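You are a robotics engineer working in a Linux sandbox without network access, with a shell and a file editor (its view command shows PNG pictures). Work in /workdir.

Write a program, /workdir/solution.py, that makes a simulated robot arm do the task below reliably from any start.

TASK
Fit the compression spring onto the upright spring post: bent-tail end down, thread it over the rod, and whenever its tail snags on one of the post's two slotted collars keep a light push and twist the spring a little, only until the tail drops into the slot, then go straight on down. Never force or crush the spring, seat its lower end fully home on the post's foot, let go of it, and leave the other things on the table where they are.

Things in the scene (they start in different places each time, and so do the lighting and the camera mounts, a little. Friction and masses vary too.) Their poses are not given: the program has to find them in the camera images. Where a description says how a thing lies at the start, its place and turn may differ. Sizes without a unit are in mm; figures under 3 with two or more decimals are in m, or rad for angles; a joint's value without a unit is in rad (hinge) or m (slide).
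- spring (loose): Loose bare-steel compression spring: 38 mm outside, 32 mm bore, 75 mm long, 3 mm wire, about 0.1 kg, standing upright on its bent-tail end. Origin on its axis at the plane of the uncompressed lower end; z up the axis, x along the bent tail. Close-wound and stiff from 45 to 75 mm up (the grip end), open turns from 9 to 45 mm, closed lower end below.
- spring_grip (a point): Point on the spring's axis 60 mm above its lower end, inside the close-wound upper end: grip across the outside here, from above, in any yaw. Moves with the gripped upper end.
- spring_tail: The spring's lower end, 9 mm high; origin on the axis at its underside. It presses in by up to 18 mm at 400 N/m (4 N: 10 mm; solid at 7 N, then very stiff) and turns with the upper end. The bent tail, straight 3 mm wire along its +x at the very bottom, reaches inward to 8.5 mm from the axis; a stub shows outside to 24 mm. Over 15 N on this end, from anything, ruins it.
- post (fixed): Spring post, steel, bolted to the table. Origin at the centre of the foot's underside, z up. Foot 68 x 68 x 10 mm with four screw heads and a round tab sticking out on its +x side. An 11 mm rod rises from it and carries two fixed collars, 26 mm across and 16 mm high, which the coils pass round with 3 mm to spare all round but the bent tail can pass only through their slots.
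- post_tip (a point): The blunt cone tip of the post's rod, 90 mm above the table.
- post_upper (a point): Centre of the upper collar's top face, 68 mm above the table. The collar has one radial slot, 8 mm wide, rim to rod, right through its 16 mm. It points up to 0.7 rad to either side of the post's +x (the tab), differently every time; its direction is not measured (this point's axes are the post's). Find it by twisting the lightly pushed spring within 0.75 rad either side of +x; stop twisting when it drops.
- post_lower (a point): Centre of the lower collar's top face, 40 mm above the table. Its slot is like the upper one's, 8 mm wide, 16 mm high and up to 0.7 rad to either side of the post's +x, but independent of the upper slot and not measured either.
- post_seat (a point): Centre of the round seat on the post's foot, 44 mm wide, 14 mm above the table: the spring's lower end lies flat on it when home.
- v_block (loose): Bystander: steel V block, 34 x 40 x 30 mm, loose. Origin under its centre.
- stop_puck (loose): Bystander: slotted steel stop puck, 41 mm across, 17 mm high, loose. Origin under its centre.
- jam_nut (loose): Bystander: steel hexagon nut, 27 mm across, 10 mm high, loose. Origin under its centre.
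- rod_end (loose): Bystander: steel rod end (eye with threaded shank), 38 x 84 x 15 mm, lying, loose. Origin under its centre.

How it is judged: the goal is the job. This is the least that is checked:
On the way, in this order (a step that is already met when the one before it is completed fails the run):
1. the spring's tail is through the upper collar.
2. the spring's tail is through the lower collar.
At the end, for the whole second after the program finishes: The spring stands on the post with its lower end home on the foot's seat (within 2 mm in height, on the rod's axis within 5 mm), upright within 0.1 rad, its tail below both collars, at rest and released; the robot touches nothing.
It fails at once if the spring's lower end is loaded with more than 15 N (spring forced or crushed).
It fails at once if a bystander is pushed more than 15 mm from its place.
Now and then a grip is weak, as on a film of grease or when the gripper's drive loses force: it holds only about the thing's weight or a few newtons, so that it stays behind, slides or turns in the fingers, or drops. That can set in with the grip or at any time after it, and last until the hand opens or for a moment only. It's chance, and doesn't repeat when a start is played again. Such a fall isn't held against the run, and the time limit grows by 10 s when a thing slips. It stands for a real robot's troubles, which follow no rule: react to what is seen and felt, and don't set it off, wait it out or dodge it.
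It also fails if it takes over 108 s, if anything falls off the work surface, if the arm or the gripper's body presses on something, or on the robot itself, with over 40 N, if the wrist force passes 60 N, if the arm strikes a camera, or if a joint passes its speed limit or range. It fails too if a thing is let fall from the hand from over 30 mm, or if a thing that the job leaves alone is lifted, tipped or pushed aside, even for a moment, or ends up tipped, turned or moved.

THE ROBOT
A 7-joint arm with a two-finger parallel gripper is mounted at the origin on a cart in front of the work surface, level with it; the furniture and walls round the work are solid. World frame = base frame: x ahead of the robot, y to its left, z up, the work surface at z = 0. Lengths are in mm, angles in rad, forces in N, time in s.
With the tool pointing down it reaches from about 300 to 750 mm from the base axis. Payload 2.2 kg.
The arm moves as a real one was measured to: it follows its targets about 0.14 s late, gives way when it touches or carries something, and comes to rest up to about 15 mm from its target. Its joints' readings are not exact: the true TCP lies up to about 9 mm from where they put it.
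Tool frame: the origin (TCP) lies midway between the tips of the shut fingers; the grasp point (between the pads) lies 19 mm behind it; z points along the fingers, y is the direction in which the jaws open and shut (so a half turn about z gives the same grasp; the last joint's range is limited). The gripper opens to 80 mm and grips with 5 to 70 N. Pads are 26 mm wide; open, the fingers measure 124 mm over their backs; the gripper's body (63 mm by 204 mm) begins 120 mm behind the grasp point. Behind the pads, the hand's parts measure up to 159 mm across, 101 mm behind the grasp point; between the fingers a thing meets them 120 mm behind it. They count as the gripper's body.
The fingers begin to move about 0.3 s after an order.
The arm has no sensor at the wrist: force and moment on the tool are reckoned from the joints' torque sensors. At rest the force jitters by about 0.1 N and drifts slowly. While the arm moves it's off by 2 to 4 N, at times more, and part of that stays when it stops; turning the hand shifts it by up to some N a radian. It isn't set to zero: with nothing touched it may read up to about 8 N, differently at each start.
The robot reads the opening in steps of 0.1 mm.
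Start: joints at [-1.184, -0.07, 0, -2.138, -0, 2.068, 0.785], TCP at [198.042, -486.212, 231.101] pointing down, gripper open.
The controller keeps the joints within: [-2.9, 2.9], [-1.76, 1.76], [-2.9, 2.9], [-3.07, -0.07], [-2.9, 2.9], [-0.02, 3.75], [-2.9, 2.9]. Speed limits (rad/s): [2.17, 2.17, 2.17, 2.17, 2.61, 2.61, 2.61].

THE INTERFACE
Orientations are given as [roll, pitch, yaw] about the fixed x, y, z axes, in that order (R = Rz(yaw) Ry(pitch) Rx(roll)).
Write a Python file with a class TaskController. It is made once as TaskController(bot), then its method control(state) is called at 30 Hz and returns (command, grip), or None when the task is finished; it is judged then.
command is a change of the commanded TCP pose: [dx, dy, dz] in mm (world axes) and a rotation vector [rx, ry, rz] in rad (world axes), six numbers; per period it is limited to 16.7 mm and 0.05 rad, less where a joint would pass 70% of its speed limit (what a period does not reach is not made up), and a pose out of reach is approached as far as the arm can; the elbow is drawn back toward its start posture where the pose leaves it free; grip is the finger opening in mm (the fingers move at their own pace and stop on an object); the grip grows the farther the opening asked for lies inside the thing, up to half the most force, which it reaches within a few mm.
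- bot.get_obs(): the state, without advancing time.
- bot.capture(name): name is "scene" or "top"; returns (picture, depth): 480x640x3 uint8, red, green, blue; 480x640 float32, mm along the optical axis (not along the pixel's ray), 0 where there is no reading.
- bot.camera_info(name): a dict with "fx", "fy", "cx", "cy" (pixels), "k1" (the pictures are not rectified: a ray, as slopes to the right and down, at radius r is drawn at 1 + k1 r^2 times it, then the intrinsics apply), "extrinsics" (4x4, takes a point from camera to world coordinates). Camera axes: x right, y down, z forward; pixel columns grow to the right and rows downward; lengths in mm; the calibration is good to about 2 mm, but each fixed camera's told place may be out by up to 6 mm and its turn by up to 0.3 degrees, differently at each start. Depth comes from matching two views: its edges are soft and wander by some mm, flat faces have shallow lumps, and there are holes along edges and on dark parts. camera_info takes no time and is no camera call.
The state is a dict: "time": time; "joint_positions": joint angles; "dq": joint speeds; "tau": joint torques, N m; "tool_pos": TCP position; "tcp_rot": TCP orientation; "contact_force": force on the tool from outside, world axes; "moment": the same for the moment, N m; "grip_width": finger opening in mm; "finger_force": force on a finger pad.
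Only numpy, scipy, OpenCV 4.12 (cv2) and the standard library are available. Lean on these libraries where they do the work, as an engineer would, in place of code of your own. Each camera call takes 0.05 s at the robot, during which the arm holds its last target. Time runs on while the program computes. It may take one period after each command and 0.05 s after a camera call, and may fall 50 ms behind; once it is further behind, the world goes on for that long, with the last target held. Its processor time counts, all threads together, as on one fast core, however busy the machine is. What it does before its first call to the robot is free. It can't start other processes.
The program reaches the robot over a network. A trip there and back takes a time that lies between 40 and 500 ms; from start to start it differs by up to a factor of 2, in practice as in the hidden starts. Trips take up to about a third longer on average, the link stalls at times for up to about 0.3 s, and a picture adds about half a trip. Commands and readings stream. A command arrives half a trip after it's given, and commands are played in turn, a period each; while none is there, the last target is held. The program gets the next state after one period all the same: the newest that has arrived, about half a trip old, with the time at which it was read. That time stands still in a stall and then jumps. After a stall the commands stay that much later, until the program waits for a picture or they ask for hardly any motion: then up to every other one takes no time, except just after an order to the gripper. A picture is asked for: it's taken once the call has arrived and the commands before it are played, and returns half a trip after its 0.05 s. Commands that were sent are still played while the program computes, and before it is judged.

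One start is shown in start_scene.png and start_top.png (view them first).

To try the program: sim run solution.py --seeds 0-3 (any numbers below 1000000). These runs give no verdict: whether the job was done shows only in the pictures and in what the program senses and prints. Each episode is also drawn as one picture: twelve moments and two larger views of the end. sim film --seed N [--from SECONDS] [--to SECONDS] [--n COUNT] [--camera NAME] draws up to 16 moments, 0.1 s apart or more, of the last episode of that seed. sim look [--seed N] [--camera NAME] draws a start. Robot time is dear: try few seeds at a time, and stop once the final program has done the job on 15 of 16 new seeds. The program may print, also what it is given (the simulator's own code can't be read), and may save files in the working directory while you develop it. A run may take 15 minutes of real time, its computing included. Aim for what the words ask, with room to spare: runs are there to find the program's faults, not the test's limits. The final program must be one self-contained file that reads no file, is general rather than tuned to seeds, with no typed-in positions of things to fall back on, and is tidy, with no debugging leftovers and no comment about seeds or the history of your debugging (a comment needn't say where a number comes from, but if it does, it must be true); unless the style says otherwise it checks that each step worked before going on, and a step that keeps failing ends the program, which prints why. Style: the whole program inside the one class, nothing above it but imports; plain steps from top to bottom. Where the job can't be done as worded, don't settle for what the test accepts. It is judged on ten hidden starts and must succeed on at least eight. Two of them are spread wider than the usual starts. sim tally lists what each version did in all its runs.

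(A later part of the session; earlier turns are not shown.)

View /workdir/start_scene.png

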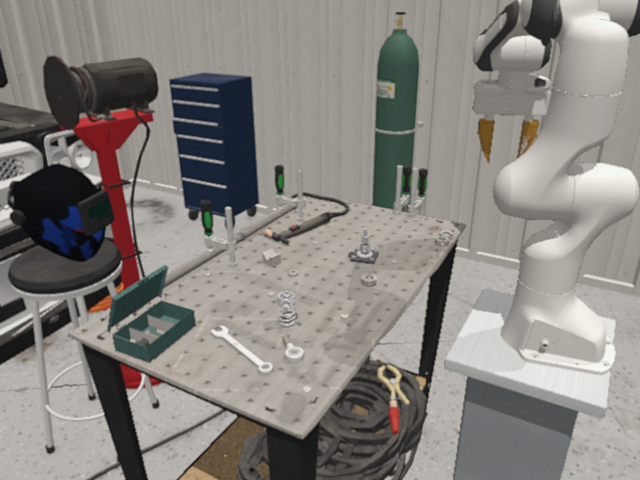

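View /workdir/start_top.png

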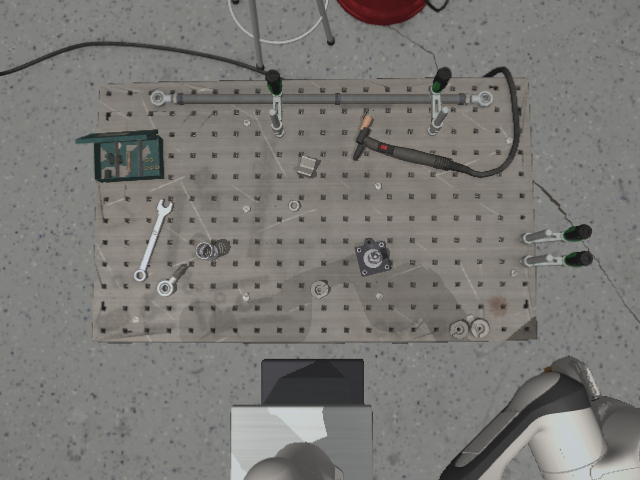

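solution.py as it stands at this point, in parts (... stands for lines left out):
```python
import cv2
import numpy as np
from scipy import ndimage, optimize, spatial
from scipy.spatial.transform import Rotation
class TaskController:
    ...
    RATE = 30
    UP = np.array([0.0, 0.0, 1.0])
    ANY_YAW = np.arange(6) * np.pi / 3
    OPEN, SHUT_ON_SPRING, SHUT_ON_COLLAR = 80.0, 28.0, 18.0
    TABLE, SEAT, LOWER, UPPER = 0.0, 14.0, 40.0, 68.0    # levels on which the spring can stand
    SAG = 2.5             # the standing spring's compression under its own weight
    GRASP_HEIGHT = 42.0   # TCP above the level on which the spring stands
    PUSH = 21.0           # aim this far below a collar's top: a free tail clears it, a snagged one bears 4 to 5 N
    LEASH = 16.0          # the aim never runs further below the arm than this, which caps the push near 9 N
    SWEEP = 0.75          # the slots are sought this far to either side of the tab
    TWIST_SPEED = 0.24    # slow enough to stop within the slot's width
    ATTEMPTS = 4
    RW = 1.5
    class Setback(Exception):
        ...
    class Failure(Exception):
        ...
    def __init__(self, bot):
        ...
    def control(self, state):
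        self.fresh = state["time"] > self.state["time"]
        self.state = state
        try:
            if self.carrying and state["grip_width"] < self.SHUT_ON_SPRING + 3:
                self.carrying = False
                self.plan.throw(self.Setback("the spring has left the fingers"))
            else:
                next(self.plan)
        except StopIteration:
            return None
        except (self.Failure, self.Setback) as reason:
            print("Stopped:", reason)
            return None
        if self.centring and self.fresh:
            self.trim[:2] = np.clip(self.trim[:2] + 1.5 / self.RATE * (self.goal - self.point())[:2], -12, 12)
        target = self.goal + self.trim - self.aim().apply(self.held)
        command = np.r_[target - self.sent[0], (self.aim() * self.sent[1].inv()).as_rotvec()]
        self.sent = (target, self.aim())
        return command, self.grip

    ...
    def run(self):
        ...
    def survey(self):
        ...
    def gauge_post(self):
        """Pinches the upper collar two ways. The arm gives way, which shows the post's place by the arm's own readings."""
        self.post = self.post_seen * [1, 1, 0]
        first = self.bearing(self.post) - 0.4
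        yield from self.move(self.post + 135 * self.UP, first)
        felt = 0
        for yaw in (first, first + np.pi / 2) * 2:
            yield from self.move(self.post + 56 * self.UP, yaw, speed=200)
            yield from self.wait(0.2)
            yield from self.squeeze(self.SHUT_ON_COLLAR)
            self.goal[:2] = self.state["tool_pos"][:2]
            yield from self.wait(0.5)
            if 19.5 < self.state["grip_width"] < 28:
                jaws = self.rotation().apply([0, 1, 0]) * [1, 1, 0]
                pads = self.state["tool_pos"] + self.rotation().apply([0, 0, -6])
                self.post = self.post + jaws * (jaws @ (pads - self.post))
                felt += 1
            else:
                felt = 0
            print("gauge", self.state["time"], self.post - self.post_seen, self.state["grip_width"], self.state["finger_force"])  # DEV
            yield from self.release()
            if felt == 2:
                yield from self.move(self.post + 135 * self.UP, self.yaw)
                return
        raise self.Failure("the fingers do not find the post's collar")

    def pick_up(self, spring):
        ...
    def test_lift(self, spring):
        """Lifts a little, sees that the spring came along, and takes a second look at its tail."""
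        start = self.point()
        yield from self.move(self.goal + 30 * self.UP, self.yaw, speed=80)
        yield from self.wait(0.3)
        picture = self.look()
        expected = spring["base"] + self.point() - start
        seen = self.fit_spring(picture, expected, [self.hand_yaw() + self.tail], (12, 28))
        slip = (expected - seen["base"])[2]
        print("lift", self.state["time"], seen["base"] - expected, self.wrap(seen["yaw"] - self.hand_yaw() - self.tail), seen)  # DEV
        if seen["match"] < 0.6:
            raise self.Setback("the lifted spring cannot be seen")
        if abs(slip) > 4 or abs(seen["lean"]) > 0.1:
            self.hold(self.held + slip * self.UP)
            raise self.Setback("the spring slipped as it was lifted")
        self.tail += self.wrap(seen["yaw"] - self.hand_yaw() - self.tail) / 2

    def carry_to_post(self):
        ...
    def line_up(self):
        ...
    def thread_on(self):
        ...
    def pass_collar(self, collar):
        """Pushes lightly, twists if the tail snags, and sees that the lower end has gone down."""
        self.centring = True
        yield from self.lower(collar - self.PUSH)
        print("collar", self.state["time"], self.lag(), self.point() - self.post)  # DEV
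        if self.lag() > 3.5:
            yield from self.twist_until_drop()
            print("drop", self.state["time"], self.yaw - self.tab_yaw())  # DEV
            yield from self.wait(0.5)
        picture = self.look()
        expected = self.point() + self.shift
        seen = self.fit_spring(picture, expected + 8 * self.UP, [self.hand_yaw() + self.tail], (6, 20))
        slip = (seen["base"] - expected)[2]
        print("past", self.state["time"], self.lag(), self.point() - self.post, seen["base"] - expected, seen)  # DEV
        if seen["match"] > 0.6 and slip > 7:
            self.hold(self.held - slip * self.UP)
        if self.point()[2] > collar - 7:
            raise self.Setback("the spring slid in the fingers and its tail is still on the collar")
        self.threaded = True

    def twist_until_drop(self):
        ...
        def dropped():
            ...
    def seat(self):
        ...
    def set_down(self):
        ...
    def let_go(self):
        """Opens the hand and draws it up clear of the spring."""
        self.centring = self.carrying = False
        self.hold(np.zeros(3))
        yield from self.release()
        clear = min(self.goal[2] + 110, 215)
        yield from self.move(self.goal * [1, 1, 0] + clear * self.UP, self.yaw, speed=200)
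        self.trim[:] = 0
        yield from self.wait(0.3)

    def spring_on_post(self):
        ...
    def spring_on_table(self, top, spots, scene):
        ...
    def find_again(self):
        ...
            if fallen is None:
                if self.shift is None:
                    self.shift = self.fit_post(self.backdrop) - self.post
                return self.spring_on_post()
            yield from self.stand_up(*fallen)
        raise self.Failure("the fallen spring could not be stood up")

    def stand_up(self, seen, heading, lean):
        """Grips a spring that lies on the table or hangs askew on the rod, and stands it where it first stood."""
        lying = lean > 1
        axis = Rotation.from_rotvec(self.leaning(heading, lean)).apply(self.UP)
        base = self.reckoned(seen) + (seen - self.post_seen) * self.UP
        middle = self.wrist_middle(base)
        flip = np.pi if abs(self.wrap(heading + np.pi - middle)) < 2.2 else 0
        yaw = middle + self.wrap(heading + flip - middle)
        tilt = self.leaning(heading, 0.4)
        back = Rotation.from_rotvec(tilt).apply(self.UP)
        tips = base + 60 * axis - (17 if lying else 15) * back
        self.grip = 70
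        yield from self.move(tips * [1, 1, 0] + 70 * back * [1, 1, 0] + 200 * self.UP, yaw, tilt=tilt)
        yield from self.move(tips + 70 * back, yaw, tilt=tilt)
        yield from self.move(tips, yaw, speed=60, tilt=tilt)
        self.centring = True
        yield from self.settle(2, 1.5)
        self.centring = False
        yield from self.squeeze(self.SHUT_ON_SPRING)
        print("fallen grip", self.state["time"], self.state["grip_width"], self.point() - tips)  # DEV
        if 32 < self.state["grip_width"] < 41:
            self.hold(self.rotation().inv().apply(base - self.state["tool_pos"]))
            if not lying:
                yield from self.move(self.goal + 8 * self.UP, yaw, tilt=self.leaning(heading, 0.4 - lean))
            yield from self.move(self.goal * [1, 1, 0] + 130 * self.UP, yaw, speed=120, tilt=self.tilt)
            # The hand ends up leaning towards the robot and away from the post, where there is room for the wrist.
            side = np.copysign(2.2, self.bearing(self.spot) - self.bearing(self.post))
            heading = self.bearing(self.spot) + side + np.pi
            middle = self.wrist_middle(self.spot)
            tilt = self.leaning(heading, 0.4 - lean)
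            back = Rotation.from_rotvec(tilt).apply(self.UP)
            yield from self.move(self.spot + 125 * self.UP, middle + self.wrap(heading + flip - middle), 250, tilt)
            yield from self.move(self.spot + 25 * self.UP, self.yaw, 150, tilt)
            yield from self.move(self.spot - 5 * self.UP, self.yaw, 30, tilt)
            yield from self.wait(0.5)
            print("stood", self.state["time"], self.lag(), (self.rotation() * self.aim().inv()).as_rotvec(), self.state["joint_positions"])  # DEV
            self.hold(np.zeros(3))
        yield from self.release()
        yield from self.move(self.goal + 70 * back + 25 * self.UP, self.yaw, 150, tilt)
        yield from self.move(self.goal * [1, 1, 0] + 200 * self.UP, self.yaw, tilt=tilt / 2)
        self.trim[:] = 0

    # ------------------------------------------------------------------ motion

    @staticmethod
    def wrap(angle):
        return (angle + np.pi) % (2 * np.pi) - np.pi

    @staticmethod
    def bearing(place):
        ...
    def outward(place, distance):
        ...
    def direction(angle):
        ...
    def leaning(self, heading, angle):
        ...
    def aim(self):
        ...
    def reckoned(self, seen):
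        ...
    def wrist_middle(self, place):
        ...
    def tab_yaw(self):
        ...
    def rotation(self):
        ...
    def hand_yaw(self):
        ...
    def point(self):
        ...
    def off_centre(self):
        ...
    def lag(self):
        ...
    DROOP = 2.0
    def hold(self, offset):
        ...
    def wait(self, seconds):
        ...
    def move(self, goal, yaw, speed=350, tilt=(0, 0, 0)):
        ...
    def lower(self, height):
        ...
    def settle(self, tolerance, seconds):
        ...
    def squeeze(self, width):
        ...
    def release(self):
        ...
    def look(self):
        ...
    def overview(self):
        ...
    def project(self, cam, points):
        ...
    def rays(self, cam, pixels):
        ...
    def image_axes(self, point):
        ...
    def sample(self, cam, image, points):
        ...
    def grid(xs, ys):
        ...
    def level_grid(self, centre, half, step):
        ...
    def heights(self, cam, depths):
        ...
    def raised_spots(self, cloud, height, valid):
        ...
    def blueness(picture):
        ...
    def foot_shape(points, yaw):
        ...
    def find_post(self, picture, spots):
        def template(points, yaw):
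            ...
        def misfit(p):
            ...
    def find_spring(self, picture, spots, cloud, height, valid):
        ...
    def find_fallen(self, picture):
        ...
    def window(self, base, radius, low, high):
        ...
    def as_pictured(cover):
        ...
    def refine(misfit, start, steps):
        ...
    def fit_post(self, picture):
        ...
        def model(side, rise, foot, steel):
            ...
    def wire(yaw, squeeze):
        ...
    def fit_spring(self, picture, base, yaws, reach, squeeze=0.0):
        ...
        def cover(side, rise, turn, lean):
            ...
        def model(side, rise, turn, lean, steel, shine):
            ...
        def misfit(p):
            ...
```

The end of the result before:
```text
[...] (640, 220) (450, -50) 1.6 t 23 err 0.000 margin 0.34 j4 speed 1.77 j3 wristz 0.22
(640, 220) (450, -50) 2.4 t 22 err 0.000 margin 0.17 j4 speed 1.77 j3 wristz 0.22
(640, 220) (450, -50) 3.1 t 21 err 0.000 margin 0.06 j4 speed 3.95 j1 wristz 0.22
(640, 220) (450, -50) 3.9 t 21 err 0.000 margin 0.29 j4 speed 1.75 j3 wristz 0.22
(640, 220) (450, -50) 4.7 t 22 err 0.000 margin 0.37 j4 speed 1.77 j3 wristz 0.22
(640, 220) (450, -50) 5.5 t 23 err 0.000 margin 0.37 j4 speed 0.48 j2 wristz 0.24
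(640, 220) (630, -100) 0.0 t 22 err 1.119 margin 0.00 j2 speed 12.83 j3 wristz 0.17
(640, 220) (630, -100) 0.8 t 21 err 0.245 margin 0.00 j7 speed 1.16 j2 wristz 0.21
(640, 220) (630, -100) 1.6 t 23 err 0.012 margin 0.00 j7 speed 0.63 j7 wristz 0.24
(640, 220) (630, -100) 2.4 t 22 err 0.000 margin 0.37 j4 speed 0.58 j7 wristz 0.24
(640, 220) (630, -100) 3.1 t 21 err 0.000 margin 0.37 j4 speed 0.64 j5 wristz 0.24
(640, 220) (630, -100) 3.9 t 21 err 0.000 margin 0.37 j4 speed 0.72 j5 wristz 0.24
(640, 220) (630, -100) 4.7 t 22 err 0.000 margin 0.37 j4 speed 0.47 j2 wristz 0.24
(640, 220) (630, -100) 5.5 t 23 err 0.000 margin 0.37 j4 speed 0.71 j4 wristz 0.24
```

```bash
cd /workdir; python3 - <<'E'
s=open('solution.py').read()
def rep(a,b):
    global s
    assert s.count(a)==1,(a,s.count(a)); s=s.replace(a,b)
def between(a,b,new):
    global s
    i=s.index(a); j=s.index(b,i); s=s[:i]+new+s[j:]
between("    def stand_up","    # ------------------------------------------------------------------ motion",'''    def stand_up(self, seen, heading, lean):
        """Grips a spring that lies on the table or hangs askew on the rod, and stands it where it first stood."""
        along = Rotation.from_rotvec(self.leaning(heading, lean)).apply(60 * self.UP)
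        grip = self.reckoned(seen) + (seen - self.post_seen) * self.UP + along
        middle = self.wrist_middle(grip)
        yaw = middle + np.clip(self.wrap(heading + np.pi - middle), -2.6, 2.6)
        heading = yaw + np.pi    # past the wrist's range, the closing jaws turn the spring to this heading
        base = grip - Rotation.from_rotvec(self.leaning(heading, lean)).apply(60 * self.UP)
        tilt = self.leaning(heading, 0.4)
        back = Rotation.from_rotvec(tilt).apply(self.UP)
        yield from self.move((grip + 60 * back) * [1, 1, 0] + 175 * self.UP, yaw, tilt=tilt)
        yield from self.move(grip + 50 * back, yaw, tilt=tilt)
        yield from self.move(grip - 15 * back, yaw, 70, tilt)
        yield from self.wait(0.3)
        self.centring = True
        yield from self.settle(2, 1.2)
        self.centring = False
        yield from self.squeeze(self.SHUT_ON_SPRING)
        print("fallen grip", self.state["time"], self.state["grip_width"], self.point() - self.goal)  # DEV
        if 32 < self.state["grip_width"] < 41:
            self.hold(self.rotation().inv().apply(base - self.state["tool_pos"]))
            if lean < 1:
                yield from self.move(self.goal + 10 * self.UP, yaw, tilt=self.leaning(heading, 0.4 - lean))
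            yield from self.move(self.goal * [1, 1, 0] + 130 * self.UP, yaw, 120, self.tilt)
            # With the spring upright the hand leans; it does so away from the post, where there is room for the wrist.
            yaw = self.bearing(self.spot) + np.copysign(self.SIDE, self.bearing(self.spot) - self.bearing(self.post))
            tilt = self.leaning(yaw, lean - 0.4)
            back = Rotation.from_rotvec(tilt).apply(self.UP)
            yield from self.move(self.spot + 125 * self.UP, yaw, 250, tilt)
            yield from self.move(self.spot + 25 * self.UP, yaw, 150, tilt)
            yield from self.move(self.spot - 5 * self.UP, yaw, 35, tilt)
            yield from self.wait(0.5)
            print("stood", self.state["time"], self.lag(), (self.rotation() * self.aim().inv()).as_rotvec(), self.state["joint_positions"])  # DEV
            self.hold(np.zeros(3))
        yield from self.release()
        yield from self.move(self.goal + 40 * back + 60 * self.UP, yaw, 150, tilt)
        self.trim[:] = 0

''')
rep("    RW = 1.5\n","    RW = 1.5\n    SIDE = 1.6\n")
rep('''        command = np.r_[target - self.sent[0], (self.aim() * self.sent[1].inv()).as_rotvec()]
        self.sent = (target, self.aim())
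        return command, self.grip''','''        step, turn = target - self.sent[0], (self.aim() * self.sent[1].inv()).as_rotvec()
        share = 1 / max(1, np.linalg.norm(step) / 15, np.linalg.norm(turn) / 0.048)
        self.sent = (self.sent[0] + share * step, Rotation.from_rotvec(share * turn) * self.sent[1])
        return share * np.r_[step, turn], self.grip''')
rep('''            yield from self.wait(0.3)
            top, spots''','''            yield from self.wait(0.5)
            if (self.rotation() * self.aim().inv()).magnitude() > 0.06:    # the arm has cut some commands short
                self.sent = (self.state["tool_pos"], self.rotation())
                yield from self.wait(1)
            top, spots''')
open('solution.py','w').write(s)
E
python3 ik.py
```

```text
(455, 50) (450, -50) 0.0 t 21 err 0.000 margin 0.36 j4 speed 0.36 j4 wristz 0.25
(455, 50) (450, -50) 0.8 t 22 err 0.000 margin 0.25 j7 speed 0.50 j3 wristz 0.22
(455, 50) (450, -50) 1.6 t 21 err 0.000 margin 0.33 j4 speed 0.55 j3 wristz 0.22
(455, 50) (450, -50) 2.4 t 20 err 0.000 margin 0.17 j4 speed 0.62 j1 wristz 0.22
(455, 50) (450, -50) 3.1 t 20 err 0.000 margin 0.06 j4 speed 4.05 j3 wristz 0.22
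(455, 50) (450, -50) 3.9 t 20 err 0.000 margin 0.28 j4 speed 0.50 j3 wristz 0.22
(455, 50) (450, -50) 4.7 t 20 err 0.000 margin 0.36 j4 speed 1.44 j2 wristz 0.25
(455, 50) (450, -50) 5.5 t 21 err 0.000 margin 0.36 j4 speed 0.36 j4 wristz 0.25
(455, 50) (630, -100) 0.0 t 21 err 1.069 margin 0.00 j2 speed 15.22 j4 wristz 0.17
(455, 50) (630, -100) 0.8 t 22 err 0.082 margin 0.00 j7 speed 0.61 j7 wristz 0.25
(455, 50) (630, -100) 1.6 t 21 err 0.012 margin 0.00 j7 speed 0.65 j7 wristz 0.25
(455, 50) (630, -100) 2.4 t 20 err 0.000 margin 0.36 j4 speed 0.65 j7 wristz 0.25
(455, 50) (630, -100) 3.1 t 20 err 0.000 margin 0.36 j4 speed 0.42 j5 wristz 0.25
(455, 50) (630, -100) 3.9 t 20 err 0.000 margin 0.36 j4 speed 0.36 j4 wristz 0.25
(455, 50) (630, -100) 4.7 t 20 err 0.000 margin 0.36 j4 speed 0.38 j4 wristz 0.25
(455, 50) (630, -100) 5.5 t 21 err 0.000 margin 0.36 j4 speed 0.68 j4 wristz 0.25
(640, 220) (450, -50) 0.0 t 22 err 0.000 margin 0.37 j4 speed 0.57 j4 wristz 0.23
(640, 220) (450, -50) 0.8 t 22 err 0.000 margin 0.25 j7 speed 0.80 j3 wristz 0.20
(640, 220) (450, -50) 1.6 t 22 err 0.000 margin 0.33 j4 speed 0.80 j3 wristz 0.20
(640, 220) (450, -50) 2.4 t 21 err 0.000 margin 0.17 j4 speed 0.80 j3 wristz 0.20
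(640, 220) (450, -50) 3.1 t 20 err 0.000 margin 0.06 j4 speed 4.05 j3 wristz 0.20
(640, 220) (450, -50) 3.9 t 20 err 0.000 margin 0.31 j4 speed 1.15 j3 wristz 0.20
(640, 220) (450, -50) 4.7 t 21 err 0.000 margin 0.37 j4 speed 0.57 j4 wristz 0.23
(640, 220) (450, -50) 5.5 t 22 err 0.000 margin 0.37 j4 speed 0.57 j4 wristz 0.23
(640, 220) (630, -100) 0.0 t 22 err 1.069 margin 0.00 j2 speed 15.22 j4 wristz 0.17
(640, 220) (630, -100) 0.8 t 22 err 0.082 margin 0.00 j7 speed 0.61 j7 wristz 0.23
(640, 220) (630, -100) 1.6 t 22 err 0.012 margin 0.00 j7 speed 0.65 j7 wristz 0.23
(640, 220) (630, -100) 2.4 t 21 err 0.000 margin 0.37 j4 speed 0.65 j7 wristz 0.23
(640, 220) (630, -100) 3.1 t 20 err 0.000 margin 0.37 j4 speed 0.57 j4 wristz 0.23
(640, 220) (630, -100) 3.9 t 21 err 0.000 margin 0.37 j4 speed 0.57 j4 wristz 0.23
(640, 220) (630, -100) 4.7 t 21 err 0.000 margin 0.37 j4 speed 0.57 j4 wristz 0.23
(640, 220) (630, -100) 5.5 t 22 err 0.000 margin 0.37 j4 speed 0.68 j4 wristz 0.23
```

```bash
cd /workdir; python3 - <<'E'
s=open('solution.py').read()
def rep(a,b):
    global s
    assert s.count(a)==1,(a,s.count(a)); s=s.replace(a,b)
rep("-2.6, 2.6)\n        heading","-2.5, 2.5)\n        heading")
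rep('''        tilt = self.leaning(heading, 0.4)
''','''        slant = 0.4 if 380 < np.linalg.norm(grip + 130 * self.direction(heading)) < 700 else 0.15
        tilt = self.leaning(heading, slant)
''')
rep("0.4 - lean","slant - lean"); rep("lean - 0.4","lean - slant")
rep("self.SIDE","1.6"); rep("    SIDE = 1.6\n","")
open('solution.py','w').write(s)
E
python3 ik.py | awk '$11>0.001 || $16>0.7'
cat > f1.py <<'E'
FAULTS={40176:(lambda s,w:w.startswith("thread"),46,.5),42516:(lambda s,w:w.startswith("thread") and s.point()[2]<90,46,.5)}
def _carry(s):
    k=int(s.cams['top']['extrinsics'][0,3]*100)
    if k in TOP and not s.fs.get("x"):
        s.fs["x"]=1; p=(s.goal+s.post)/2*[1,1,0]
        yield from s.move(s.goal*[1,1,0]+60*s.UP,s.yaw)
        yield from s.move(p+60*s.UP,s.yaw,tilt=s.leaning(TOP[k],.6)); yield from s.move(p+22*s.UP,s.yaw,tilt=s.tilt)
        s.carrying=False; yield from s.release(); yield from s.wait(.5); s.hold(np.zeros(3)); yield from s.move(s.goal+80*s.UP,s.yaw); raise s.Setback("injected")
    yield from _T.carry_to_post(s)
TOP={42735:0.5,40955:3.5}
TaskController.carry_to_post=_carry
E
cat solution.py dev.py f1.py flt.py > r.py; sim run r.py --seeds 1,6,4,5 | grep -v -e gauge
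```

```text
(455, 50) (450, -50) 0.0 t 21 err 0.000 margin 0.36 j4 speed 0.36 j4 wristz 0.25
(455, 50) (450, -50) 0.8 t 21 err 0.000 margin 0.35 j7 speed 0.51 j3 wristz 0.22
(455, 50) (450, -50) 1.6 t 21 err 0.000 margin 0.33 j4 speed 0.55 j3 wristz 0.22
(455, 50) (450, -50) 2.4 t 21 err 0.000 margin 0.33 j4 speed 0.45 j5 wristz 0.18
(455, 50) (450, -50) 3.1 t 20 err 0.000 margin 0.29 j4 speed 0.87 j2 wristz 0.18
(455, 50) (450, -50) 3.9 t 20 err 0.000 margin 0.36 j4 speed 0.70 j2 wristz 0.18
(455, 50) (450, -50) 4.7 t 20 err 0.000 margin 0.36 j4 speed 1.44 j2 wristz 0.25
(455, 50) (450, -50) 5.5 t 21 err 0.000 margin 0.36 j4 speed 0.36 j4 wristz 0.25
(455, 50) (630, -100) 0.0 t 22 err 0.000 margin 0.36 j4 speed 0.38 j4 wristz 0.18
(455, 50) (630, -100) 0.8 t 22 err 0.051 margin 0.00 j7 speed 0.61 j7 wristz 0.25
(455, 50) (630, -100) 1.6 t 21 err 0.012 margin 0.00 j7 speed 0.65 j7 wristz 0.25
(455, 50) (630, -100) 2.4 t 20 err 0.000 margin 0.36 j4 speed 0.65 j7 wristz 0.25
(455, 50) (630, -100) 3.1 t 20 err 0.000 margin 0.36 j4 speed 0.42 j5 wristz 0.25
(455, 50) (630, -100) 3.9 t 20 err 0.000 margin 0.36 j4 speed 0.36 j4 wristz 0.25
(455, 50) (630, -100) 4.7 t 20 err 0.000 margin 0.36 j4 speed 0.38 j4 wristz 0.25
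(455, 50) (630, -100) 5.5 t 21 err 0.000 margin 0.36 j4 speed 0.42 j4 wristz 0.18
(640, 220) (450, -50) 0.0 t 22 err 0.000 margin 0.37 j4 speed 0.57 j4 wristz 0.23
(640, 220) (450, -50) 0.8 t 22 err 0.000 margin 0.34 j2 speed 0.80 j3 wristz 0.20
(640, 220) (450, -50) 1.6 t 22 err 0.000 margin 0.33 j4 speed 0.80 j3 wristz 0.20
(640, 220) (450, -50) 2.4 t 21 err 0.000 margin 0.33 j4 speed 0.57 j4 wristz 0.16
(640, 220) (450, -50) 3.1 t 21 err 0.000 margin 0.29 j4 speed 0.57 j4 wristz 0.16
(640, 220) (450, -50) 3.9 t 21 err 0.000 margin 0.37 j4 speed 0.57 j4 wristz 0.16
(640, 220) (450, -50) 4.7 t 21 err 0.000 margin 0.37 j4 speed 0.57 j4 wristz 0.23
(640, 220) (450, -50) 5.5 t 22 err 0.000 margin 0.37 j4 speed 0.57 j4 wristz 0.23
(640, 220) (630, -100) 0.0 t 22 err 0.000 margin 0.37 j4 speed 0.57 j4 wristz 0.16
(640, 220) (630, -100) 0.8 t 22 err 0.051 margin 0.00 j7 speed 0.61 j7 wristz 0.23
(640, 220) (630, -100) 1.6 t 22 err 0.012 margin 0.00 j7 speed 0.65 j7 wristz 0.23
(640, 220) (630, -100) 2.4 t 21 err 0.000 margin 0.37 j4 speed 0.65 j7 wristz 0.23
(640, 220) (630, -100) 3.1 t 20 err 0.000 margin 0.37 j4 speed 0.57 j4 wristz 0.23
(640, 220) (630, -100) 3.9 t 21 err 0.000 margin 0.37 j4 speed 0.57 j4 wristz 0.23
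(640, 220) (630, -100) 4.7 t 21 err 0.000 margin 0.37 j4 speed 0.57 j4 wristz 0.23
(640, 220) (630, -100) 5.5 t 22 err 0.000 margin 0.37 j4 speed 0.57 j4 wristz 0.16
seed 1: ran (85.27 s, 2.48 s of it while the program computed)
  peaks (forces smoothed over 0.04 s; joint_speed as a share of its limit): {'wrist_N': 15.52, 'joint_speed': 0.51}
  printed:
    survey [ 606.55 -115.86   -2.45] 0.36 [473.2   45.44  -2.08] {yaw=0.63 lean=0.01 steel=0.08 match=0.97 shine=-0.04} 0.44225243 [(0.63, 262.1), (0.85, 263.2), (1.25, 265.8), (2.08, 280.3), (-0.97, 288.4), (0.65, 262.2)]
    grasp 18.17 [-1.14 -0.79 -2.5 ] 35.65 35.00
    lift 19.52 [-3.22 -1.65  0.45] 0.01 {yaw=0.64 lean=-0.01 steel=0.08 match=0.97 shine=-0.23}
    hover 23.54 [ 4.98  2.72 -7.88] [-0.64 -0.35 -1.02] 0.07 {yaw=0.92 lean=-0.01 steel=0.08 match=0.96 shine=0.11}
    hover 25.61 [ 4.98  2.72 -7.88] [ 0.51  0.28 -0.77] 0.05 {yaw=-0.17 lean=0.01 steel=0.09 match=0.97 shine=-0.20}
    held [ 1.21 -0.28 45.08]
    FAULT 27.52 thread/lower [ 612.52 -128.72   89.27]
    Setback at 29 s: the spring has left the fingers
    survey [ 606.55 -115.86   -2.45] 0.36 [779.89  61.88  -1.57] {yaw=2.01 lean=0.01 steel=0.04 match=0.06 shine=-1.90} 0.15402092 [(0.09, 45.4), (1.09, 45.5), (2.01, 44.2), (2.93, 45.5), (-2.3, 46.0), (-0.72, 46.7)]
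    fallen None
    end 34.61 35.94 [ 2.36  1.3  -4.06] 1.76 {yaw=0.21 lean=0.21 steel=0.08 match=0.96 shine=0.58}
    grasp 39.51 [-0.64 -2.09 -2.5 ] 35.85 34.96
    collar 40.97 5.88 [ 1.21 -1.2  24.88]
    Setback at 62 s: the tail found no slot
    end 67.45 40.78 [0.28 0.15 0.78] 2.43 {yaw=-2.00 lean=0.11 steel=0.08 match=0.93 shine=-0.10}
    grasp 72.78 [ 0.67 -0.31 -2.5 ] 36.16 35.00
    collar 74.22 10.04 [ 1.44  0.5  29.04]
    drop 79.35 -1.19
    past 80.14 4.18 [ 0.42 -2.88 23.18] [ 2.64  1.45 -1.89] {yaw=-0.84 lean=0.08 steel=0.08 match=0.93 shine=0.25}
    seat 81.47 12.45 [ 1.99 -2.31 17.45]
    Setback at 81 s: the spring stopped short of the seat
    end 83.68 17.55 [  1.11   0.61 -22.45] 2.68 {yaw=1.85 lean=0.00 steel=0.08 match=0.95 shine=-0.12}
    The spring is home.
    saved 42516
seed 6: ran (85.54 s, 2.16 s of it while the program computed)
  peaks (forces smoothed over 0.04 s; joint_speed as a share of its limit): {'wrist_N': 12.34, 'joint_speed': 0.71}
  printed:
    survey [ 608.81 -126.36   -3.72] -0.09 [547.16 134.2   -4.41] {yaw=-0.67 lean=-0.00 steel=0.05 match=0.98 shine=1.11} 0.42958838 [(-0.63, 82.8), (-0.15, 85.9), (1.61, 103.2), (-0.68, 82.7), (-0.67, 82.7), (-0.67, 82.6)]
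    grasp 17.66 [-1.19 -2.63 -2.5 ] 35.85 35.00
    lift 19.08 [-0.19 -0.12 -0.45] -0.04 {yaw=-0.72 lean=0.02 steel=0.06 match=0.98 shine=0.81}
    Setback at 25 s: injected
    survey [ 608.81 -126.36   -3.72] -0.09 [786.92  52.08  -3.72] {yaw=2.64 lean=-0.02 steel=0.04 match=0.07 shine=-1.83} 0.15268667 [(-0.06, 43.9), (1.33, 44.3), (2.09, 40.3), (2.64, 39.8), (-2.22, 42.6), (-0.84, 43.4)]
    fallen (array([551.3 ,   6.74,  15.28]), 4.1000000000000005, 1.5707963267948966)
    fallen grip 35.97 35.75 [4.02 1.04 0.39]
    stood 43.57 1.94 [0.03 0.   0.02] [ 0.83  0.73 -0.2  -1.83 -0.93  1.82  0.18]
    survey [ 608.81 -126.36   -3.72] -0.09 [550.17 127.95  -4.38] {yaw=0.36 lean=0.00 steel=0.05 match=0.98 shine=1.05} 0.43705773 [(0.36, 39.7), (0.43, 39.9), (1.46, 47.4), (2.13, 55.5), (0.36, 39.7), (0.36, 39.7)]
    grasp 56.55 [-0.07  0.37 -2.48] 35.65 35.00
    lift 57.85 [-3.12 -1.98 -0.16] -0.05 {yaw=0.31 lean=0.02 steel=0.06 match=0.98 shine=0.38}
    hover 61.98 [7.79 4.18 1.94] [-0.98 -0.54  0.18] -0.03 {yaw=0.37 lean=-0.02 steel=0.06 match=0.97 shine=0.27}
    hover 63.94 [7.79 4.18 1.94] [-1.3  -0.73 -0.55] -0.00 {yaw=-0.67 lean=0.00 steel=0.06 match=0.98 shine=0.57}
    held [-1.25 -0.92 35.95]
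    collar 71.74 -8.44 [ 2.15  0.34 38.56]
    past 72.16 -8.44 [ 2.14  0.3  38.56] [0.19 0.11 0.79] {yaw=-0.43 lean=0.01 steel=0.06 match=0.91 shine=0.20}
    collar 74.22 4.87 [ 2.34  0.2  23.87]
    drop 79.75 0.25
    past 80.51 -2.22 [-1.73  0.62 16.78] [-0.51 -0.28  0.96] {yaw=0.34 lean=-0.01 steel=0.05 match=0.87 shine=0.16}
    seat 81.83 1.60 [-1.39  0.68  6.6 ]
    end 83.96 14.87 [ -0.88  -0.48 -25.13] 0.59 {yaw=0.74 lean=-0.00 steel=0.05 match=0.94 shine=-0.20}
    The spring is home.
    saved 40955
seed 4: ran (68.82 s, 1.13 s of it while the program computed)
  peaks (forces smoothed over 0.04 s; joint_speed as a share of its limit): {'wrist_N': 9.76, 'joint_speed': 0.51}
  printed:
    survey [ 533.74 -274.92   -4.24] -0.34 [487.89  77.12  -4.11] {yaw=0.94 lean=0.00 steel=0.07 match=0.97 shine=0.18} 0.44987836 [(0.93, 66.9), (0.94, 66.9), (1.68, 72.5), (2.24, 81.4), (2.85, 91.0), (0.94, 66.8)]
    grasp 18.83 [ 2.8  -1.81 -2.5 ] 35.75 35.00
    lift 20.40 [-2.13 -1.16  0.53] -0.02 {yaw=0.92 lean=0.00 steel=0.07 match=0.97 shine=-0.17}
    Setback at 26 s: injected
    fallen (array([ 549.48, -150.28,   14.76]), 0.4, 1.5707963267948966)
    fallen grip 38.18 41.61 [ 0.9  -1.31  0.01]
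    fallen (array([ 549.48, -151.28,   14.76]), 0.4, 1.5707963267948966)
    fallen grip 52.00 41.51 [ 0.87 -1.48  0.  ]
    fallen (array([ 549.48, -151.28,   14.76]), 0.4, 1.5707963267948966)
    fallen grip 65.64 41.51 [ 0.82 -1.53 -0.  ]
    Stopped: the fallen spring could not be stood up
    saved 42735
seed 5: ran (75.09 s, 2.12 s of it while the program computed)
  peaks (forces smoothed over 0.04 s; joint_speed as a share of its limit): {'wrist_N': 6.05, 'joint_speed': 0.57}
  printed:
    survey [544.96 -90.84  -4.27] -0.17 [453.33  82.36  -4.4 ] {yaw=1.87 lean=0.01 steel=0.07 match=0.94 shine=0.16} 0.4941933 [(1.87, 362.7), (1.93, 363.1), (1.93, 363.1), (2.52, 370.9), (2.69, 373.2), (0.14, 392.2)]
    grasp 18.49 [-1.87 -0.56 -2.5 ] 35.85 35.00
    lift 19.86 [-0.05 -0.03  1.11] -0.10 {yaw=1.77 lean=-0.00 steel=0.07 match=0.91 shine=-0.20}
    hover 24.46 [6.17 3.14 1.39] [0.25 0.13 2.05] 0.21 {yaw=0.53 lean=-0.04 steel=0.06 match=0.87 shine=-0.07}
    hover 26.48 [6.17 3.14 1.39] [-3.2  -1.65  0.58] 0.01 {yaw=-0.74 lean=-0.05 steel=0.07 match=0.85 shine=-0.15}
    held [-4.16  0.57 44.9 ]
    FAULT 26.48 thread/move [ 546.88 -102.54  109.38]
    Setback at 28 s: the spring has left the fingers
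    survey [544.96 -90.84  -4.27] -0.17 [786.08  48.57  -3.93] {yaw=-1.95 lean=0.03 steel=0.03 match=0.01 shine=-1.75} 0.1572898 [(1.04, 67.7), (1.26, 66.5), (1.87, 65.5), (-2.14, 67.2), (-1.95, 62.5), (-1.74, 63.7)]
    fallen (array([544.96, -90.84,  58.73]), 4.6000000000000005, 0.4)
    fallen grip 38.62 35.25 [0.43 0.79 0.22]
    stood 44.52 11.55 [0.01 0.   0.01] [ 0.09  0.07  0.08 -2.52  0.01  2.58 -0.83]
    survey [544.96 -90.84  -4.27] -0.17 [455.6   81.49  -4.46] {yaw=-0.26 lean=0.01 steel=0.06 match=0.96 shine=0.19} 0.4979293 [(-0.26, 78.2), (0.19, 82.1), (1.18, 93.5), (2.01, 106.3), (-0.13, 79.0), (-0.21, 78.4)]
    grasp 55.15 [-0.54 -0.32 -2.5 ] 37.07 6.21
    lift 56.58 [-0.64 -0.33  0.19] 0.01 {yaw=-0.25 lean=-0.01 steel=0.07 match=0.95 shine=-0.39}
    hover 60.52 [6.17 3.14 1.39] [ 1.98  1.02 -0.75] 0.09 {yaw=0.41 lean=0.01 steel=0.07 match=0.91 shine=-0.24}
    hover 62.42 [6.17 3.14 1.39] [2.83 1.46 0.02] 0.02 {yaw=-0.73 lean=0.02 steel=0.07 match=0.88 shine=0.08}
    held [ 2.77  1.54 44.86]
    collar 67.49 0.88 [ 0.01  0.06 47.88]
    past 67.72 0.87 [ 0.02  0.1  47.87] [-1.95 -1.01  0.71] {yaw=-0.08 lean=-0.01 steel=0.07 match=0.82 shine=-0.11}
    collar 69.78 1.00 [-0.53 -0.74 20.  ]
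    past 70.03 1.00 [-0.49 -0.71 20.  ] [-1.23 -0.64 -1.86] {yaw=-1.31 lean=0.01 steel=0.07 match=0.82 shine=-0.12}
    seat 71.37 4.55 [-0.58 -0.27  9.55]
    end 73.54 13.22 [ -1.78  -0.92 -26.78] 0.33 {yaw=-0.45 lean=-0.00 steel=0.06 match=0.85 shine=-0.03}
    The spring is home.
    saved 40176
seed 1 drawn, picture: /workdir/pics/film_25_1.png
seed 4 drawn, picture: /workdir/pics/film_25_4.png
seed 5 drawn, picture: /workdir/pics/film_25_5.png
seed 6 drawn, picture: /workdir/pics/film_25_6.png
4 run
```

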